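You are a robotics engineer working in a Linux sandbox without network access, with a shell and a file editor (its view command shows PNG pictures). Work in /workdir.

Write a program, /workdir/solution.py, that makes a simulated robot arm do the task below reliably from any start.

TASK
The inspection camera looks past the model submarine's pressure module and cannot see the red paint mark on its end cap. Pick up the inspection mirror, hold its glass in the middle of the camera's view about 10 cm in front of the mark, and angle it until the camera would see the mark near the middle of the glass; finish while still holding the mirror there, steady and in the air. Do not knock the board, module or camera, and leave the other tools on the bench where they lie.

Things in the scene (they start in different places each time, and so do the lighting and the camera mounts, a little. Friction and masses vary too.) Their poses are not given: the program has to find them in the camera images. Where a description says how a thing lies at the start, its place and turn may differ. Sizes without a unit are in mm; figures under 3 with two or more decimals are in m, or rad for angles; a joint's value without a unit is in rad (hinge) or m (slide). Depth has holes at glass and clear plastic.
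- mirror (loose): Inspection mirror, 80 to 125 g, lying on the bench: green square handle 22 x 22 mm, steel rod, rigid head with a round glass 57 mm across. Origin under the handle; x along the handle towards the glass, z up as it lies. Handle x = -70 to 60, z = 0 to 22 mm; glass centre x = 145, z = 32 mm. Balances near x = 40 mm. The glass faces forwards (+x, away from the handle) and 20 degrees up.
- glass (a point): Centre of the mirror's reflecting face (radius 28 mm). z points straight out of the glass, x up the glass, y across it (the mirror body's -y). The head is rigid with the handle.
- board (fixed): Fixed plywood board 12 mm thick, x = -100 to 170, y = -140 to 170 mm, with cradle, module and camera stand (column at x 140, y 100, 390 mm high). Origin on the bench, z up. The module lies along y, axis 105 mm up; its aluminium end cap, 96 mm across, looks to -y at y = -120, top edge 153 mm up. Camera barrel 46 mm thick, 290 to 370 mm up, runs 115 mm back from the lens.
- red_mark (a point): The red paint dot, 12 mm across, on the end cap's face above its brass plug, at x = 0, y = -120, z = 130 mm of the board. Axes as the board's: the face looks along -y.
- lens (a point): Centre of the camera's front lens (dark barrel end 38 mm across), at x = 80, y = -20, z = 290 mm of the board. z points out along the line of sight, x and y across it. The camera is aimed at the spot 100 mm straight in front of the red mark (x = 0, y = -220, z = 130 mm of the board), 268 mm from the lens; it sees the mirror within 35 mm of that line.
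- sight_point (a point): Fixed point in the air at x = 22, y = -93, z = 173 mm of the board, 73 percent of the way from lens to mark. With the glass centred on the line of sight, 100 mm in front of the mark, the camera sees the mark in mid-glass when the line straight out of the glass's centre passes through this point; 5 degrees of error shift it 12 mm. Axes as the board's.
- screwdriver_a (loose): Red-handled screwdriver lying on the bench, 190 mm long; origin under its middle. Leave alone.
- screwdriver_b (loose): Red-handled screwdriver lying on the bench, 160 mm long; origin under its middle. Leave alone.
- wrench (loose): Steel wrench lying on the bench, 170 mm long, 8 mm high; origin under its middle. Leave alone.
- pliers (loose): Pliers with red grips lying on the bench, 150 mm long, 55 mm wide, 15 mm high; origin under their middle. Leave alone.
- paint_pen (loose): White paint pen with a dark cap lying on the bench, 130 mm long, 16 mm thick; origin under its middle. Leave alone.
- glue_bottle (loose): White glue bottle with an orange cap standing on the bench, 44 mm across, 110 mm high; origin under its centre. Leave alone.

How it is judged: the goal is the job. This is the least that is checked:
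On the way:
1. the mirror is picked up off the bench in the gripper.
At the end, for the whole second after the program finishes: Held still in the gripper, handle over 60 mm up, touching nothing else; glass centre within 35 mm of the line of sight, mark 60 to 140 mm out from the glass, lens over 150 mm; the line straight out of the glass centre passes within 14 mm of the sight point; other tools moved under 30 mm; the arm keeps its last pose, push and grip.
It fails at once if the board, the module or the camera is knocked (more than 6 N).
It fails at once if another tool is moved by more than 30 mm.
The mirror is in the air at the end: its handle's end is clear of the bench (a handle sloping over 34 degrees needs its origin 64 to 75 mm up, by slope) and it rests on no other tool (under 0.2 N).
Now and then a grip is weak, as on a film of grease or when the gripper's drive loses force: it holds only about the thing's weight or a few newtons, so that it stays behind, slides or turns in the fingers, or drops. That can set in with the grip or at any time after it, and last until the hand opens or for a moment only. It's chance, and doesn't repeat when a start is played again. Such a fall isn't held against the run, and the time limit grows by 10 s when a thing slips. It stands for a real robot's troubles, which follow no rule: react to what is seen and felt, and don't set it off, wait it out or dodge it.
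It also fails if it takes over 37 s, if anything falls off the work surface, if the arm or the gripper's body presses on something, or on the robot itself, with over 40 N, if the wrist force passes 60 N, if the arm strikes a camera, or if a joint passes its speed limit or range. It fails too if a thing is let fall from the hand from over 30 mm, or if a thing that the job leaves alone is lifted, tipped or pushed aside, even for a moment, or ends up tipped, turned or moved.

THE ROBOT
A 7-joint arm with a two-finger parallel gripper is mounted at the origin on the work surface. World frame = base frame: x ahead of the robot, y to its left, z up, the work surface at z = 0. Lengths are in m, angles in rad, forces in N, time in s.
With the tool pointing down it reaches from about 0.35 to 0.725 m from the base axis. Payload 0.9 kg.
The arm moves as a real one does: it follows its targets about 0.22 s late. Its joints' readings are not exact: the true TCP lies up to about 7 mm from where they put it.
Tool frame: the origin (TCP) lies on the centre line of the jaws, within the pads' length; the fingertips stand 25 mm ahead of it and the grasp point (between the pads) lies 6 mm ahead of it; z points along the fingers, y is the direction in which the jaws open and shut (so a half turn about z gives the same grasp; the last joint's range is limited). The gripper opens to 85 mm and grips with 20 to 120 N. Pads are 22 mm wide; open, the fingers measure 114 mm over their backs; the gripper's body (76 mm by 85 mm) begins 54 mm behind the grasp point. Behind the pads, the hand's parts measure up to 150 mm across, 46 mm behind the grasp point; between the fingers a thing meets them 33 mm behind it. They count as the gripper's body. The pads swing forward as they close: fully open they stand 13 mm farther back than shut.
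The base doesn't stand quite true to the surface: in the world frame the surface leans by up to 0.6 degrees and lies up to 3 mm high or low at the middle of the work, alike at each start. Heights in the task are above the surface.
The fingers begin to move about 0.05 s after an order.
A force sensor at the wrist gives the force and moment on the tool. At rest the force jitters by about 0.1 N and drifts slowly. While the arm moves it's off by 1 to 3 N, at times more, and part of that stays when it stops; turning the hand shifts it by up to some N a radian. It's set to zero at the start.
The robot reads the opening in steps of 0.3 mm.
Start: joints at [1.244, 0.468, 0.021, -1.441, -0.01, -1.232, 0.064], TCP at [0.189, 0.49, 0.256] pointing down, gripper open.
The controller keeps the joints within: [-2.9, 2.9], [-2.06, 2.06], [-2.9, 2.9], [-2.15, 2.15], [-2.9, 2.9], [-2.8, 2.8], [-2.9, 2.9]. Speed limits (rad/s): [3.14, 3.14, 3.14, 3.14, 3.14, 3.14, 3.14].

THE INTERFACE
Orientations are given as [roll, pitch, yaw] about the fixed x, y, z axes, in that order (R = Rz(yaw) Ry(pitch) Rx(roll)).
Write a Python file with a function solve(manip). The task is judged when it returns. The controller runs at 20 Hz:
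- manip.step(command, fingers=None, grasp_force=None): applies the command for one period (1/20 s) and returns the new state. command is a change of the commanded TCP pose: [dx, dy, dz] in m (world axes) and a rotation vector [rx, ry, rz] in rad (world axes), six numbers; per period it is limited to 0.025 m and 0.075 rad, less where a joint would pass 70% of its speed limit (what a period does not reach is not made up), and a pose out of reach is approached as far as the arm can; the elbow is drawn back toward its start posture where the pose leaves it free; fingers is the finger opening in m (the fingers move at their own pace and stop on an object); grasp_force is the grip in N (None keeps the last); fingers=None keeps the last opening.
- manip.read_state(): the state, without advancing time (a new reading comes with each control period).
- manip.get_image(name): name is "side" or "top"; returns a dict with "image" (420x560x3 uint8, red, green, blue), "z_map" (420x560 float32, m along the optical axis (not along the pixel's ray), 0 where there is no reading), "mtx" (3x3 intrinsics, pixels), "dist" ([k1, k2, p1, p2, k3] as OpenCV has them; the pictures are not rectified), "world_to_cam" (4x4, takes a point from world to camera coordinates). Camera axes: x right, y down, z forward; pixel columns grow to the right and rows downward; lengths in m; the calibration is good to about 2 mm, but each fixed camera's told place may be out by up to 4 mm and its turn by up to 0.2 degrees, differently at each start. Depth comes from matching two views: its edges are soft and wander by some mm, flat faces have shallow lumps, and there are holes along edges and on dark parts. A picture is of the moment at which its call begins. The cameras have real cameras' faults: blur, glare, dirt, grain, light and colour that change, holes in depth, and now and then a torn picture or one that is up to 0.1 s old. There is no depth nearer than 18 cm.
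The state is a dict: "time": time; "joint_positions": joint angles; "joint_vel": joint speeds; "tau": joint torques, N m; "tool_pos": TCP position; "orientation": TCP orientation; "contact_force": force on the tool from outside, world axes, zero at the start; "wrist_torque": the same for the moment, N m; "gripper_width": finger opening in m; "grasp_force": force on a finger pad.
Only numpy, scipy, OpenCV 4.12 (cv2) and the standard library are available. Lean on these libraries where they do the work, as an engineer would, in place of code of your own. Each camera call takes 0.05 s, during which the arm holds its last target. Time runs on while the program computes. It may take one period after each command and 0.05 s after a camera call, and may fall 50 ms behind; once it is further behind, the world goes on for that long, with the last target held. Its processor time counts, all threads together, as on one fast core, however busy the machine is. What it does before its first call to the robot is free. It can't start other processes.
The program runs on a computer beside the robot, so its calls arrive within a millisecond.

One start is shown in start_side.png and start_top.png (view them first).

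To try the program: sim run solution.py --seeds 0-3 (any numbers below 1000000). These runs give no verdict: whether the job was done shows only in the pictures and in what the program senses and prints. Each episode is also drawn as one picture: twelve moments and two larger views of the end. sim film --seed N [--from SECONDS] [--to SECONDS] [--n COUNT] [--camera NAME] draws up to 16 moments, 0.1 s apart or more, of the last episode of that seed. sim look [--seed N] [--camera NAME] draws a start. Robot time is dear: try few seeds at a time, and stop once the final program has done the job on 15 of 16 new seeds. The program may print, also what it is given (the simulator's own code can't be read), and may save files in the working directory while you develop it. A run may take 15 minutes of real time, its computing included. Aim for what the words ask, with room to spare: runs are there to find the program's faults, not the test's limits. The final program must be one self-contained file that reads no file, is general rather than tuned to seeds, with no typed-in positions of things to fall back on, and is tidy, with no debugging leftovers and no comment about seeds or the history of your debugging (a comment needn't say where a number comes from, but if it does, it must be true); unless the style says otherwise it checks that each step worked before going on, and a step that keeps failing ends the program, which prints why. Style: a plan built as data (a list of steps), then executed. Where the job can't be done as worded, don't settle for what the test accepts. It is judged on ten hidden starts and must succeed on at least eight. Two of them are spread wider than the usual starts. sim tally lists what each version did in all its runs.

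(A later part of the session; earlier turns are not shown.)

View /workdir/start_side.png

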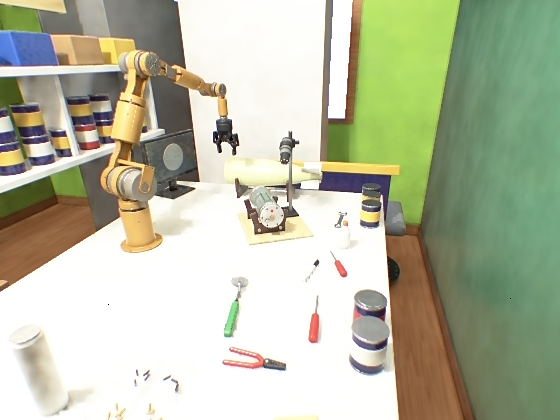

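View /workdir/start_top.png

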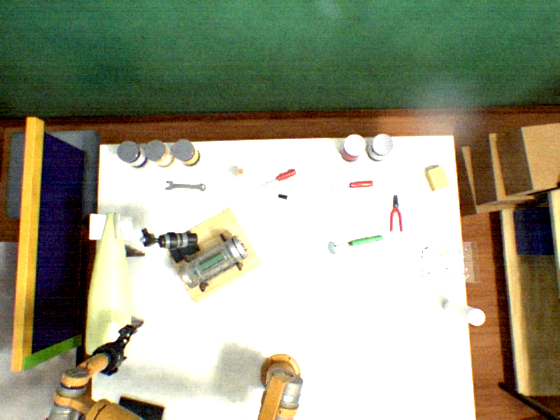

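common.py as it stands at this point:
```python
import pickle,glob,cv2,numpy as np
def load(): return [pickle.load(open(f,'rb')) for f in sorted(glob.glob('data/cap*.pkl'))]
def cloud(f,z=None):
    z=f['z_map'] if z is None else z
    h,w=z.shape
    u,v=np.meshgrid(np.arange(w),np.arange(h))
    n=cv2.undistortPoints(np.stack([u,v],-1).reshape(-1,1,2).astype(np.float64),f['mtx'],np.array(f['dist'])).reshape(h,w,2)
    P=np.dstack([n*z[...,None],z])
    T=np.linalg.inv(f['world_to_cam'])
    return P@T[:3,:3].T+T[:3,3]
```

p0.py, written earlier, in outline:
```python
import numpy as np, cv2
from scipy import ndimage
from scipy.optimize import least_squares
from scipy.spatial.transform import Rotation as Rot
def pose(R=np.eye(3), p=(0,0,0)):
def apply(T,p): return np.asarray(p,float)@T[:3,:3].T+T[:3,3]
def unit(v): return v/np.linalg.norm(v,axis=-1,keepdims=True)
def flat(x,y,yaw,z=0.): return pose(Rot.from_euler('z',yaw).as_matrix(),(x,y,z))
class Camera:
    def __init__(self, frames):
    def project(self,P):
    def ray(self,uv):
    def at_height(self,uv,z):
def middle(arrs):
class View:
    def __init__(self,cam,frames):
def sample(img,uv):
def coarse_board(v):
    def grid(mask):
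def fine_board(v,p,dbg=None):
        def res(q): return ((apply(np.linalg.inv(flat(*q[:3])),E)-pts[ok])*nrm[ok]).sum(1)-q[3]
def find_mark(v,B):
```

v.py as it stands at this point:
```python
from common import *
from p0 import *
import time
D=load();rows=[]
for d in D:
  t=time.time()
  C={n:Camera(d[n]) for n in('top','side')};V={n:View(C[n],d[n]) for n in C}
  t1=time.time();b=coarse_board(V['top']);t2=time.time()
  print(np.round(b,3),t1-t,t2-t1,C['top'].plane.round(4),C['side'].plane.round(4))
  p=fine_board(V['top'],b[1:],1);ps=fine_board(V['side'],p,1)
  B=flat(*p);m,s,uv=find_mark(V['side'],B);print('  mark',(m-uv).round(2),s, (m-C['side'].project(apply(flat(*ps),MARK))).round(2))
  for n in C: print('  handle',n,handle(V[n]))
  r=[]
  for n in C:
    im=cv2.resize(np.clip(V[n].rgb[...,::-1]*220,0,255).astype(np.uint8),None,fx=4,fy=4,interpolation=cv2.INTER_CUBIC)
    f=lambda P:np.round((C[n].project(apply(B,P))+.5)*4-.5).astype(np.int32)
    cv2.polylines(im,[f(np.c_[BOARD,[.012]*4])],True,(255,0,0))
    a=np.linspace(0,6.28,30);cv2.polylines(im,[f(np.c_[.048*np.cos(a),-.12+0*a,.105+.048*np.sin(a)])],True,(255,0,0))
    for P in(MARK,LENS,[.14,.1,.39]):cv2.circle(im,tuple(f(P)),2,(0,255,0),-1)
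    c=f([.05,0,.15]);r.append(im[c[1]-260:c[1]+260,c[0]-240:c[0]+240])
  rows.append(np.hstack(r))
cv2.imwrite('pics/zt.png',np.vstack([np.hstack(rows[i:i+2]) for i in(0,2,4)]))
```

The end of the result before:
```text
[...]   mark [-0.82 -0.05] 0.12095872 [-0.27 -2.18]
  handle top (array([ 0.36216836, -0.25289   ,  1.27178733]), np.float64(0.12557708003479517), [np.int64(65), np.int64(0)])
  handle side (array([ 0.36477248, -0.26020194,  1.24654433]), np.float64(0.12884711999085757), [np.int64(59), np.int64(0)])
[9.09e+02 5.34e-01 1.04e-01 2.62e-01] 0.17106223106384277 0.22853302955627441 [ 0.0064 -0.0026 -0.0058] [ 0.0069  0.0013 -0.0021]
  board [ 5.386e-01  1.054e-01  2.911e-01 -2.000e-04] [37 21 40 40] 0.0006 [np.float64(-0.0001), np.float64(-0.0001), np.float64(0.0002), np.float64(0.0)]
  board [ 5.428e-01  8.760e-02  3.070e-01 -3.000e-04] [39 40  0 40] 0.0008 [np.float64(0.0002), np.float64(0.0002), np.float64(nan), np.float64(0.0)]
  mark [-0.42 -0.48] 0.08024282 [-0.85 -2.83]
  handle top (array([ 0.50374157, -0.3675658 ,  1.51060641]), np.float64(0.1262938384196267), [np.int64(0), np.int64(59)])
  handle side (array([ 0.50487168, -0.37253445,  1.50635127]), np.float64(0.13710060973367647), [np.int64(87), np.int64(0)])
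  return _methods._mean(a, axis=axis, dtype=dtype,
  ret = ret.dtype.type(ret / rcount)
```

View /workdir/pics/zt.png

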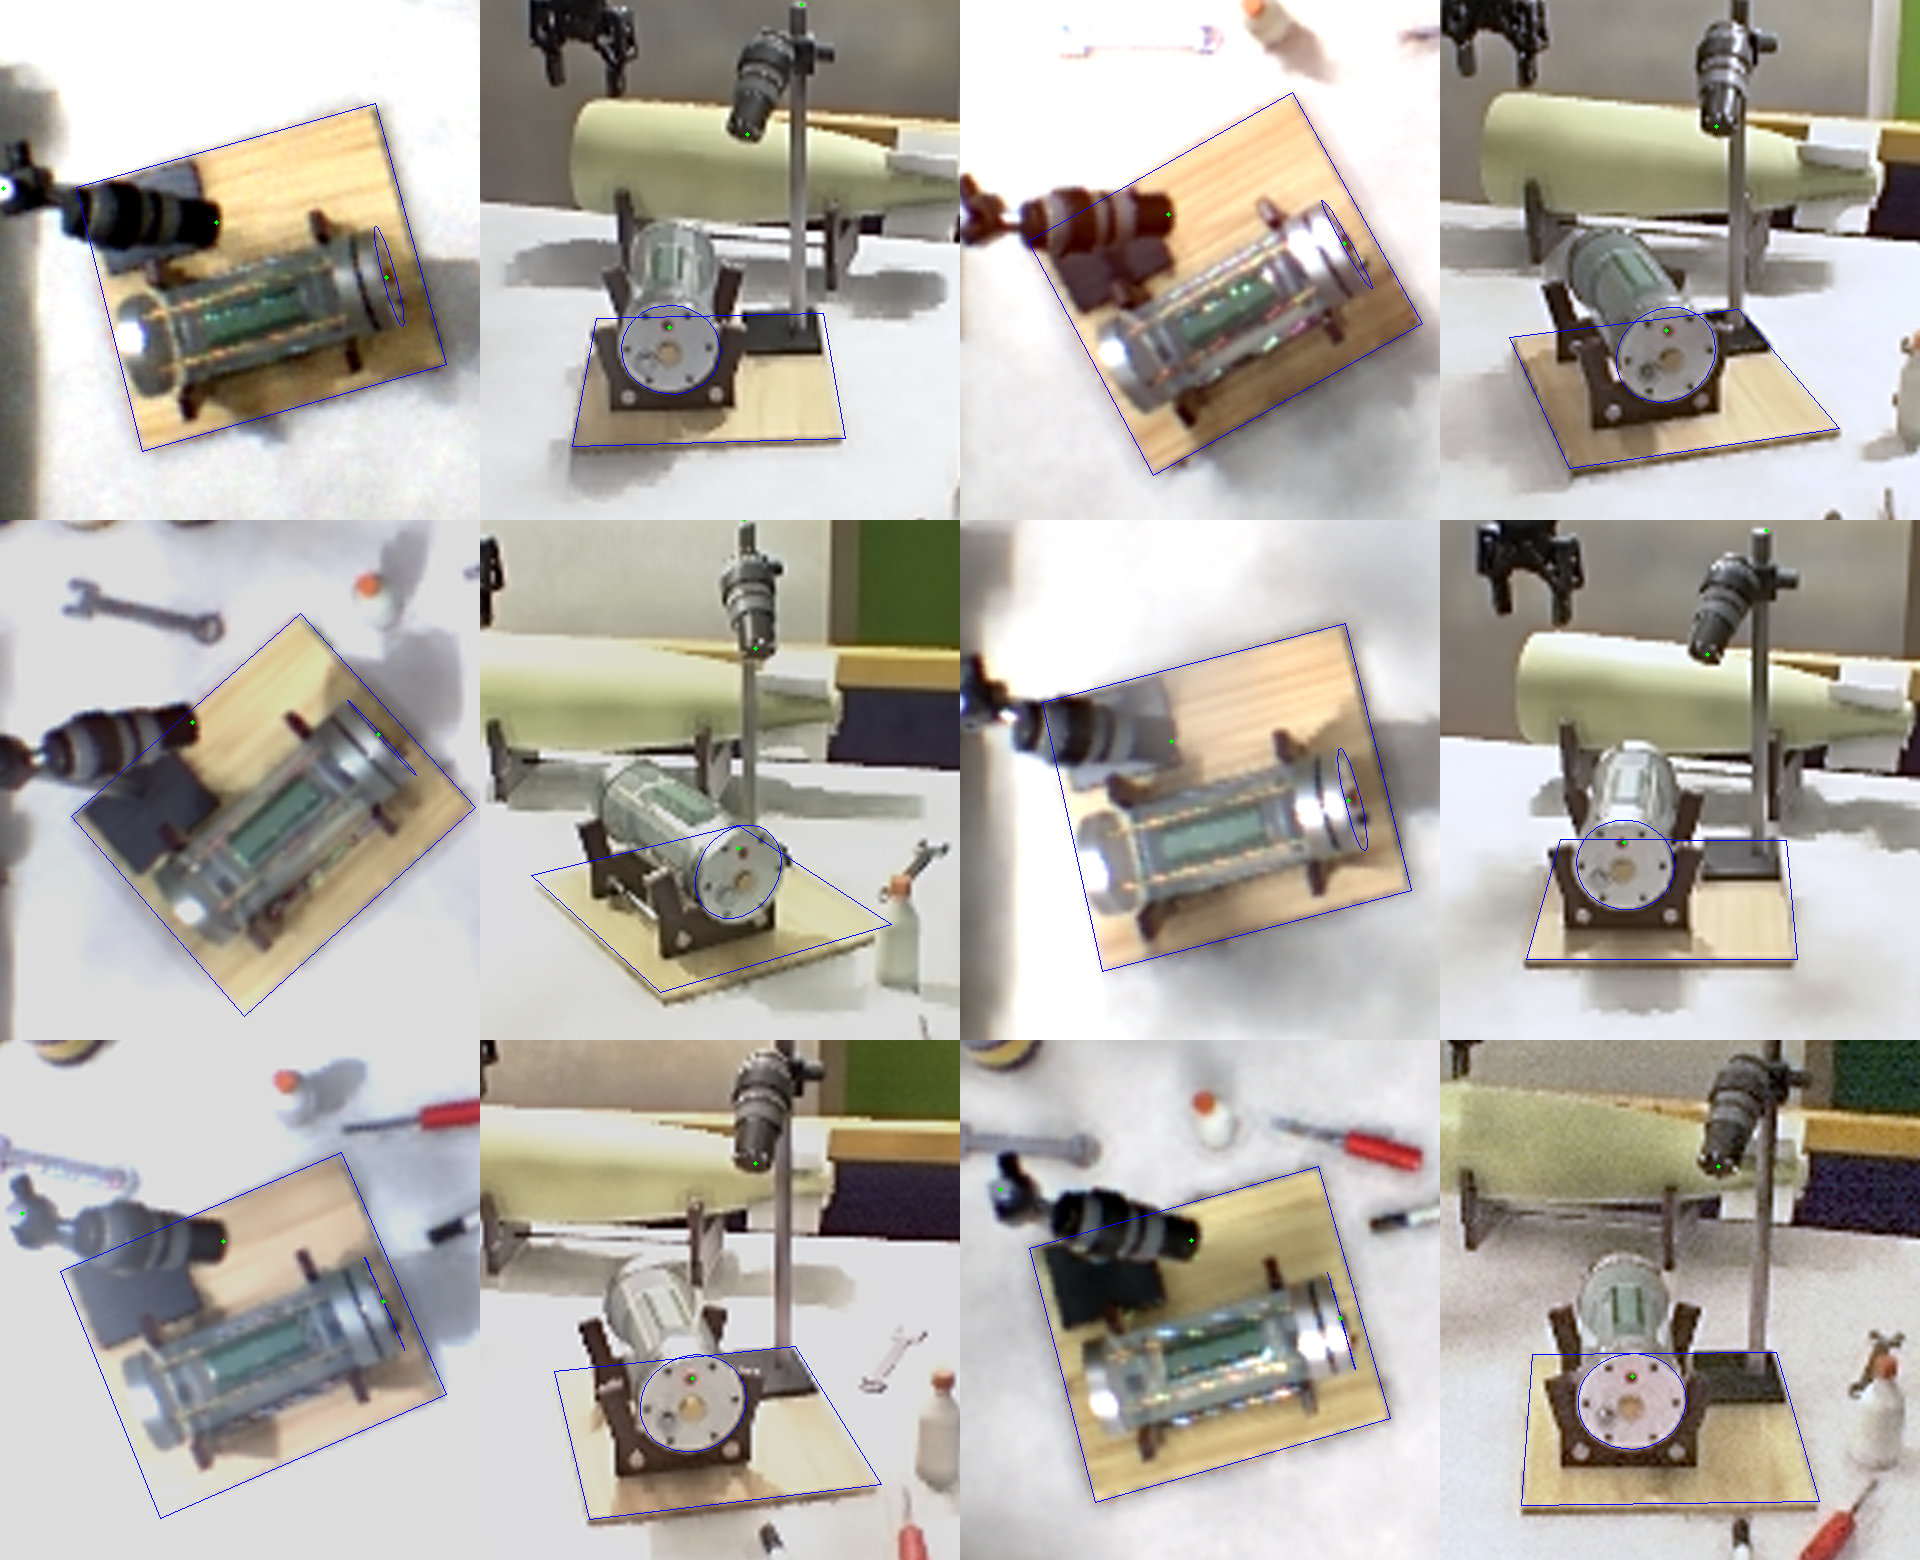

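```bash
cd /workdir; cat > m0.py <<'E'
import pickle,time
def spose(s): return pose(Rot.from_euler('xyz',s['orientation']).as_matrix(),s['tool_pos'])
class Arm:
    def __init__(s,m): s.m=m; s.s=m.read_state(); s.cmd=spose(s.s); s.log=[]; s.tag=''
    def step(s,T=None,**k):
        T=s.cmd if T is None else T
        d=np.r_[T[:3,3]-s.cmd[:3,3],Rot.from_matrix(T[:3,:3]@s.cmd[:3,:3].T).as_rotvec()]
        s.s=s.m.step(d,**k); s.cmd=T.copy(); s.log.append((s.tag,s.cmd.copy(),s.s))
    def move(s,T,v=.3,w=1.,**k):
        A=s.cmd.copy(); rv=Rot.from_matrix(T[:3,:3]@A[:3,:3].T).as_rotvec()
        n=int(np.ceil(20*1.5*max(np.linalg.norm(T[:3,3]-A[:3,3])/v,np.linalg.norm(rv)/w,.25)))
        for i in range(1,n+1):
            t=i/n; t=t*t*(3-2*t)
            s.step(pose(Rot.from_rotvec(rv*t).as_matrix()@A[:3,:3],A[:3,3]+t*(T[:3,3]-A[:3,3])),**k)
    def wait(s,n,**k):
        for i in range(n): s.step(**k)
    def rep(s):
        T=spose(s.s); print(s.tag,round(s.s['time'],2),'err',(T[:3,3]-s.cmd[:3,3]).round(4),Rot.from_matrix(T[:3,:3]@s.cmd[:3,:3].T).as_rotvec().round(4),'q',s.s['joint_positions'].round(2),'F',s.s['contact_force'].round(2),s.s['wrist_torque'].round(3),round(s.s['gripper_width'],4),round(s.s['grasp_force'],1))
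def up(T,z): T=T.copy(); T[2,3]=z; return T
def solve(m):
    def grab(k=3):
        d={'top':[],'side':[],'state':m.read_state()}
        for i in range(k):
            for n in('top','side'): d[n].append(m.get_image(n))
        return d
    d=grab(5); out={'start':d}
    C={n:Camera(d[n]) for n in('top','side')};V={n:View(C[n],d[n]) for n in C}
    B=flat(*fine_board(V['top'],coarse_board(V['top'])[1:])); M=flat(*handle(V['top'])[0])
    W=C['top'].bench.copy(); 
    a=Arm(m)
    G=pose(np.diag([-1,1,-1]),(.036,0,.030))
    g=W@M@G
    a.tag='up'; a.move(up(a.cmd,.45)); a.rep()
    mid=g.copy(); mid[:3,3]=[.45,0,.45]; 
    a.tag='mid'; a.move(mid,.45,1.3); a.rep()
    a.tag='over'; a.move(up(g,.12),.45,fingers=.052); a.wait(8); a.rep()
    out['over']=grab(2)
    a.tag='down'; a.move(up(g,g[2,3]+.008),.2); a.wait(8); a.rep()
    f0=a.s['contact_force'][2]; a.tag='touch'
    for i in range(60):
        a.step(up(a.cmd,a.cmd[2,3]-.0005))
        if a.s['contact_force'][2]-f0>3: break
    z=a.s['tool_pos'][2]; print('touch',z,z-(g[2,3]-.03),a.cmd[2,3])
    a.tag='back'; a.step(up(a.cmd,z)); a.move(up(a.cmd,z+.008)); a.wait(5); a.rep()
    a.tag='close'; a.wait(16,fingers=0.,grasp_force=60); a.rep()
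    G=np.linalg.inv(W@M)@spose(a.s); print('G',G[:3,3]); G[1,3]=0
    a.tag='lift'; a.move(up(a.cmd,a.cmd[2,3]+.11),.2); a.wait(8); a.rep()
    out['lift']=grab(3)
    n=unit(SIGHT-AIM); R=Rot.from_euler('ZY',[np.arctan2(n[1],n[0]),np.radians(20)-np.arcsin(n[2])]).as_matrix()
    F=pose(R,AIM-R@[.145,0,.032])
    a.tag='go'; a.move(W@B@F@G,.25); a.wait(12); a.rep()
    out['final']=grab(5); a.wait(10); a.rep()
    out.update(log=a.log,G=G,W=W,B=B,M=M)
    pickle.dump(out,open('/workdir/data/run_%d.pkl'%time.time_ns(),'wb'))
E
cat p0.py m0.py > proto.py; sim run proto.py --seeds 0-1; ls pics
```

```text
seed 0: ran (17.34 s, 0.44 s of it while the program computed)
  peaks (forces smoothed over 0.04 s; joint_speed as a share of its limit): {'wrist_N': 16.75, 'joint_speed': 0.34}
  printed:
    up 1.89 err [-0.0005  0.0015 -0.0247] [ 0.0052 -0.0009  0.0018] q [ 1.21  0.42  0.08 -1.02 -0.03 -1.7   0.08] F [0.91 0.15 0.84] [ 0.008 -0.003  0.002] 0.0854 0.0
    mid 4.09 err [-0.01    0.0146  0.0012] [-0.0018 -0.0022  0.0602] q [ 0.37  0.3  -0.4  -1.15  0.11 -1.7   0.65] F [ 0.7  -1.51  0.25] [-0.046 -0.023 -0.003] 0.0854 0.0
    over 5.94 err [-0.      0.0012  0.0019] [-0.0003 -0.0011  0.0012] q [-0.32  0.78 -0.16 -1.33  0.13 -1.03  0.2 ] F [ 0.54 -0.6   0.09] [-0.009 -0.002 -0.016] 0.052 0.0
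    down 7.14 err [ 0.0002 -0.0001  0.0015] [-0.0008 -0.0009  0.    ] q [-0.36  0.87 -0.09 -1.4   0.09 -0.87  0.23] F [ 0.27 -0.55  0.42] [-0.01  -0.008 -0.002] 0.052 0.0
    touch 0.01899502706209339 0.011118598882154523 0.01637642817993884
    back 10.79 err [-0.0002  0.0001 -0.0012] [-0.0002  0.0002 -0.    ] q [-0.41  0.88  0.   -1.43 -0.   -0.82  0.3 ] F [-0.17 -0.97  0.18] [-0.023 -0.006 -0.   ] 0.052 0.0
    close 11.59 err [ 0.     -0.      0.0005] [-0.0005 -0.0003  0.    ] q [-0.41  0.88  0.01 -1.44 -0.01 -0.82  0.3 ] F [ 0.63 -0.77  1.27] [-0.065 -0.103 -0.015] 0.0206 61.5
    G [3.60203677e-02 2.70148089e-05 1.95758276e-02]
    lift 12.84 err [-0.0002  0.0001 -0.0008] [-0.0001  0.0004  0.    ] q [-0.42  0.73  0.03 -1.36 -0.02 -1.05  0.31] F [ 0.29 -0.57 -0.64] [-0.009 -0.013 -0.021] 0.0206 61.2
    go 14.99 err [0.0003 0.0005 0.0006] [-0.0007 -0.0003  0.0009] q [ 0.07  0.54 -0.21 -1.8   0.11 -0.8   1.31] F [ 0.09 -0.67 -0.77] [ 0.006  0.005 -0.002] 0.0206 61.2
    go 15.99 err [ 0.     -0.      0.0004] [-0.0007  0.     -0.    ] q [ 0.06  0.54 -0.19 -1.8   0.09 -0.8   1.33] F [-0.08 -0.94 -0.64] [-0.013  0.012 -0.013] 0.0206 61.2
seed 1: ran (19.06 s, 0.41 s of it while the program computed)
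  peaks (forces smoothed over 0.04 s; joint_speed as a share of its limit): {'wrist_N': 21.44, 'joint_speed': 0.25}
  printed:
    up 1.91 err [-0.0005  0.0015 -0.0248] [ 0.0052 -0.0009  0.0018] q [ 1.21  0.42  0.08 -1.02 -0.03 -1.7   0.08] F [0.57 0.63 1.37] [-0.008 -0.01   0.006] 0.0854 0.0
    mid 4.76 err [-0.0071  0.0073  0.0013] [-0.002  -0.0024  0.045 ] q [ 0.35  0.32 -0.41 -1.14  0.12 -1.7   1.18] F [-0.06 -0.56  0.13] [-0.021  0.013  0.006] 0.0854 0.0
    over 6.81 err [0.0002 0.0013 0.0015] [-0.0005 -0.0003  0.0014] q [-0.52  0.75 -0.17 -1.39  0.15 -1.    0.52] F [-0.45  0.62 -0.3 ] [-0.006  0.009 -0.003] 0.052 0.0
    down 8.06 err [ 0.0002 -0.0002  0.0015] [-0.0011 -0.0006  0.    ] q [-0.57  0.85 -0.1  -1.46  0.11 -0.83  0.54] F [-0.72  0.66  0.31] [-0.01   0.022 -0.003] 0.052 0.0
    touch 0.018619546750723973 0.016715497852072988 0.015904048898650963
    back 11.16 err [-0.0001  0.     -0.0011] [-0.0004  0.0003 -0.0001] q [-0.61  0.86 -0.01 -1.49  0.02 -0.79  0.61] F [-0.37  0.34 -0.3 ] [ 0.007  0.    -0.006] 0.052 0.0
    close 11.96 err [ 0.     -0.      0.0004] [-0.0005  0.0001  0.    ] q [-0.62  0.85 -0.   -1.49  0.01 -0.79  0.61] F [ 0.07 -0.01  1.34] [-0.065 -0.122  0.001] 0.0206 61.8
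    G [ 3.59829882e-02 -8.54047550e-07  2.51480599e-02]
    lift 13.21 err [-0.0002  0.0002 -0.0008] [-0.      0.0007 -0.    ] q [-0.63  0.7   0.01 -1.42 -0.   -1.02  0.63] F [-0.48  0.35 -0.62] [ 0.001 -0.01  -0.018] 0.0206 61.5
    go 16.76 err [ 0.0001 -0.0001  0.0005] [-0.0007 -0.0006 -0.    ] q [-0.03  1.01  0.17 -0.78 -0.17 -1.34  1.12] F [-0.58  0.17 -0.96] [0.026 0.034 0.002] 0.0206 61.4
    go 17.76 err [0.0001 0.0001 0.0003] [-0.0007 -0.0003  0.    ] q [-0.03  1.01  0.17 -0.78 -0.17 -1.34  1.12] F [-0.48  0.34 -0.97] [ 0.028  0.02  -0.003] 0.0206 61.4
seed 0 drawn, picture: /workdir/pics/film_8_0.png
seed 1 drawn, picture: /workdir/pics/film_8_1.png
2 run
all_side.png
all_top.png
film_8_0.png
film_8_1.png
zs.png
zt.png
```

View /workdir/pics/film_8_1.png

```bash
cd /workdir; cat > v.py <<'E'
from common import *
R=[pickle.load(open(f,'rb')) for f in sorted(glob.glob('data/run*.pkl'))]
from p0 import *
L=R[0]['log']
i0=[i for i,l in enumerate(L) if l[0]=='back'][0]
for t,c,s in L[i0-6:i0+48]: print(t,round(s['time'],2),c[2,3].round(4),s['tool_pos'][2].round(4),s['contact_force'].round(2),s['wrist_torque'].round(3),round(s['gripper_width'],4),round(s['grasp_force'],1))
rows=[]
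for r in R:
  for ph in ('lift','final'):
   d=r[ph];row=[]
   for n in('top','side'):
    c=Camera(r['start'][n]);v=View(c,d[n])
    u,w=c.project(d['state']['tool_pos']).astype(int);w-=10
    im=np.clip(v.rgb[...,::-1]*220,0,255).astype(np.uint8)
    hm=cv2.applyColorMap(np.clip((v.points[...,2]+.02)/.25*255,0,255).astype(np.uint8),cv2.COLORMAP_TURBO);hm[~v.valid]=0
    row+=[cv2.resize(x[w-45:w+45,u-50:u+50],None,fx=5,fy=5,interpolation=cv2.INTER_NEAREST) for x in(im,hm)]
   rows.append(np.hstack(row))
cv2.imwrite('pics/zt.png',np.vstack(rows))
E
python3 v.py
```

View /workdir/pics/zt.png

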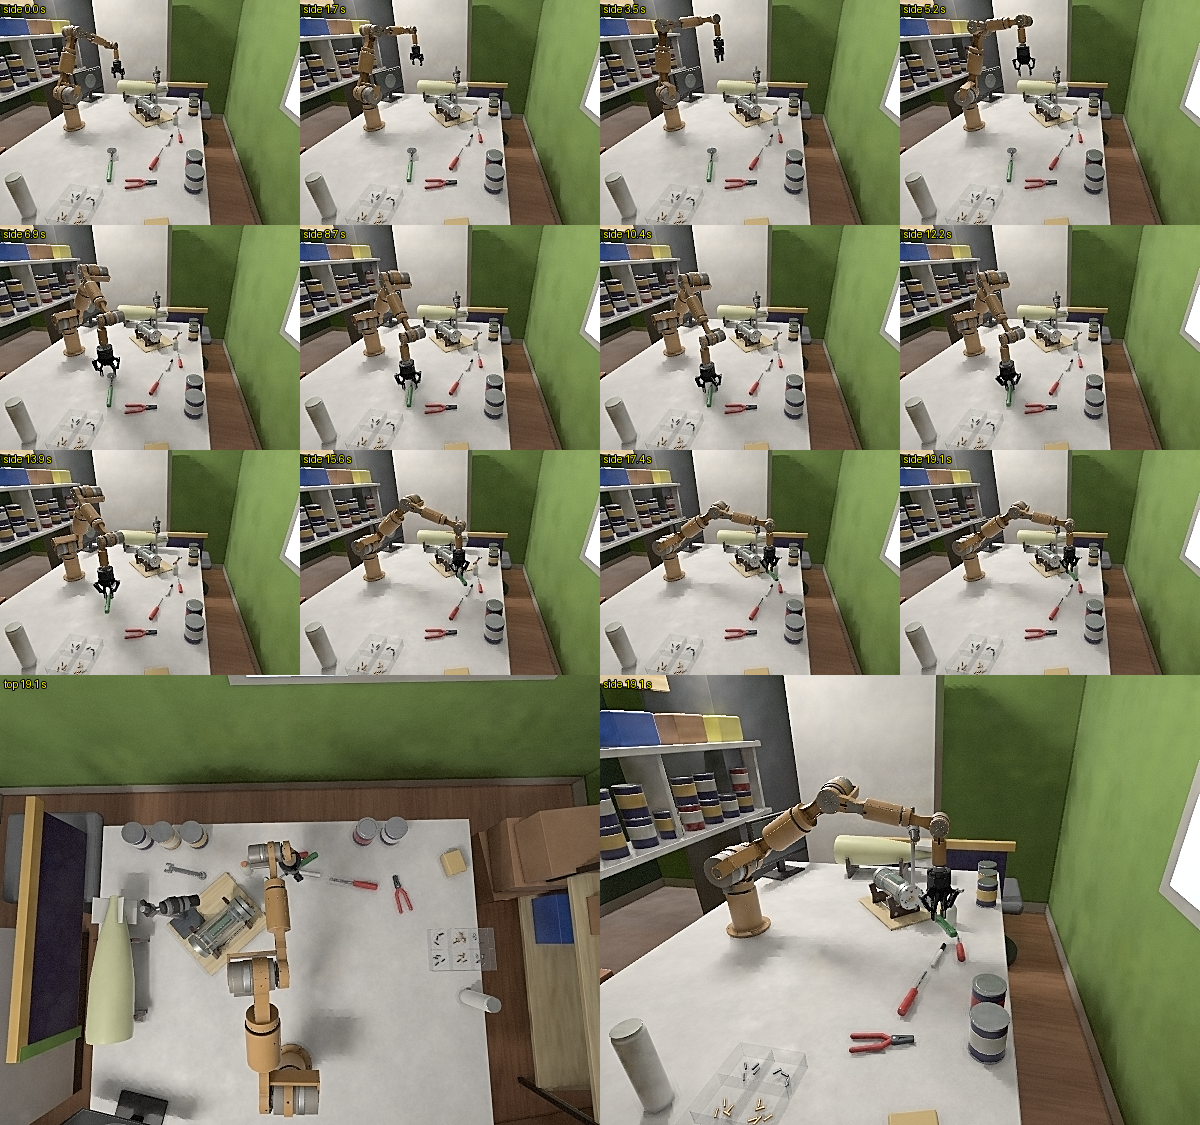

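```text
touch 9.84 0.0189 0.0213 [ 0.34 -0.76  0.41] [-0.023 -0.001 -0.008] 0.052 0.0
touch 9.89 0.0184 0.0208 [-0.02 -0.83  0.12] [-0.023 -0.001 -0.006] 0.052 0.0
touch 9.94 0.0179 0.0203 [ 0.28 -0.52 -0.  ] [-0.025 -0.016 -0.021] 0.052 0.0
touch 9.99 0.0174 0.0198 [ 0.08 -0.44  0.05] [-0.013 -0.012 -0.009] 0.052 0.0
touch 10.04 0.0169 0.0193 [ 0.1  -0.53  0.16] [-0.015 -0.001 -0.001] 0.052 0.0
touch 10.09 0.0164 0.019 [-1.4   0.45  7.  ] [0.332 0.161 0.048] 0.052 3.2
back 10.14 0.019 0.019 [-2.52  1.41  9.53] [0.56  0.326 0.08 ] 0.052 4.7
back 10.19 0.0193 0.019 [-3.32  2.14 11.64] [0.727 0.476 0.145] 0.052 5.7
back 10.24 0.0202 0.0189 [-4.1   2.29 13.87] [0.841 0.562 0.134] 0.052 6.8
back 10.29 0.0215 0.0189 [-5.05  2.68 15.71] [0.985 0.683 0.178] 0.052 7.8
back 10.34 0.023 0.0189 [-4.28  2.53 16.25] [0.939 0.539 0.153] 0.052 8.1
back 10.39 0.0245 0.019 [-2.82  1.44  8.99] [0.565 0.408 0.103] 0.052 4.5
back 10.44 0.0257 0.0191 [-0.8   0.16  3.37] [0.17  0.139 0.031] 0.052 1.6
back 10.49 0.0267 0.0193 [ 0.4  -0.94 -0.15] [-0.003 -0.014  0.001] 0.052 0.0
back 10.54 0.027 0.02 [ 0.61 -0.74  0.02] [-0.013 -0.001 -0.006] 0.052 0.0
back 10.59 0.027 0.0214 [ 0.38 -0.51  0.26] [-0.01  -0.009 -0.006] 0.052 0.0
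back 10.64 0.027 0.0228 [ 0.41 -1.31  0.12] [-0.007 -0.018 -0.002] 0.052 0.0
back 10.69 0.027 0.0241 [ 0.65 -0.79  0.64] [-0.003 -0.025 -0.002] 0.052 0.0
back 10.74 0.027 0.0251 [ 0.45 -0.98  0.35] [-0.015 -0.011 -0.019] 0.052 0.0
back 10.79 0.027 0.0258 [-0.17 -0.97  0.18] [-0.023 -0.006 -0.   ] 0.052 0.0
close 10.84 0.027 0.0263 [ 0.29 -0.73 -0.03] [-0.024 -0.007 -0.007] 0.052 0.0
close 10.89 0.027 0.0266 [ 0.34 -0.75  0.22] [-0.009 -0.014 -0.007] 0.0461 0.0
close 10.94 0.027 0.0268 [ 0.38 -0.75 -0.04] [-0.001  0.005 -0.006] 0.0388 0.0
close 10.99 0.027 0.027 [ 0.15 -0.47 -0.17] [-0.004 -0.013  0.008] 0.0312 0.0
close 11.04 0.027 0.0271 [-1.22 -2.13  0.8 ] [-0.156  0.14   0.007] 0.0238 0.1
close 11.09 0.027 0.0275 [ 0.37 -0.84 -0.91] [-0.015 -0.003 -0.005] 0.0206 61.2
close 11.14 0.027 0.0275 [-0.07 -0.88  0.67] [-0.072 -0.01  -0.023] 0.0206 61.3
close 11.19 0.027 0.0274 [-0.55 -0.1   2.72] [ 0.086  0.093 -0.011] 0.0206 61.5
close 11.24 0.027 0.0274 [ 0.24 -0.56  0.81] [ 0.008 -0.024 -0.006] 0.0206 61.5
close 11.29 0.027 0.0275 [ 0.24 -0.72  0.78] [-0.013 -0.039  0.002] 0.0206 61.5
close 11.34 0.027 0.0274 [ 0.51 -0.64  0.74] [-0.033 -0.072 -0.005] 0.0206 61.5
close 11.39 0.027 0.0275 [ 0.56 -0.91  0.98] [-0.046 -0.094 -0.009] 0.0206 61.5
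close 11.44 0.027 0.0275 [ 0.6  -0.94  0.77] [-0.057 -0.107 -0.017] 0.0206 61.5
close 11.49 0.027 0.0274 [ 0.53 -0.82  1.02] [-0.049 -0.091 -0.012] 0.0206 61.5
close 11.54 0.027 0.0275 [ 0.62 -0.89  0.88] [-0.046 -0.111 -0.007] 0.0206 61.5
close 11.59 0.027 0.0275 [ 0.63 -0.77  1.27] [-0.065 -0.103 -0.015] 0.0206 61.5
lift 11.64 0.0281 0.0275 [ 0.48 -0.96  1.31] [-0.043 -0.113 -0.01 ] 0.0206 61.5
lift 11.69 0.0312 0.0275 [ 0.32 -0.88  0.42] [-0.043 -0.074  0.005] 0.0206 61.4
lift 11.74 0.0361 0.0275 [ 0.25 -0.86 -1.14] [-0.008 -0.008 -0.005] 0.0206 61.2
lift 11.79 0.0424 0.0283 [ 0.47 -0.86 -1.5 ] [-0.013 -0.038  0.006] 0.0206 61.2
lift 11.84 0.0499 0.0302 [ 0.09 -1.08 -1.23] [-0.014 -0.006 -0.002] 0.0206 61.2
lift 11.89 0.0584 0.0333 [ 0.74 -1.48 -1.82] [-0.03  -0.012  0.007] 0.0206 61.2
lift 11.94 0.0676 0.0376 [ 0.79 -0.68 -1.68] [-0.019  0.012 -0.007] 0.0206 61.2
lift 11.99 0.0771 0.0435 [ 0.17 -0.54 -1.52] [-0.015  0.008 -0.01 ] 0.0206 61.2
lift 12.04 0.0868 0.0508 [ 0.02 -0.85 -1.64] [-0.013 -0.013 -0.031] 0.0206 61.2
lift 12.09 0.0964 0.059 [ 1.08 -0.47 -1.3 ] [-0.033 -0.024 -0.009] 0.0206 61.2
lift 12.14 0.1056 0.0677 [ 0.91 -0.91 -1.4 ] [-0.034 -0.026  0.003] 0.0206 61.2
lift 12.19 0.114 0.0766 [ 0.3  -1.21 -0.76] [-0.018 -0.02  -0.002] 0.0206 61.2
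lift 12.24 0.1216 0.0856 [ 0.47 -0.09 -1.13] [-0.006 -0.017 -0.009] 0.0206 61.2
lift 12.29 0.1279 0.0945 [ 0.32 -0.37 -1.07] [-0.009 -0.016 -0.007] 0.0206 61.2
lift 12.34 0.1328 0.1031 [ 0.46 -0.1  -0.44] [-0.017 -0.002  0.009] 0.0206 61.2
lift 12.39 0.1359 0.111 [-0.3  -0.06 -1.09] [-0.021 -0.005 -0.002] 0.0206 61.2
lift 12.44 0.137 0.1181 [-0.55 -0.1   0.16] [-0.02  -0.001 -0.002] 0.0206 61.2
lift 12.49 0.137 0.124 [-0.13  0.33 -0.25] [-0.011 -0.006 -0.012] 0.0206 61.2
```

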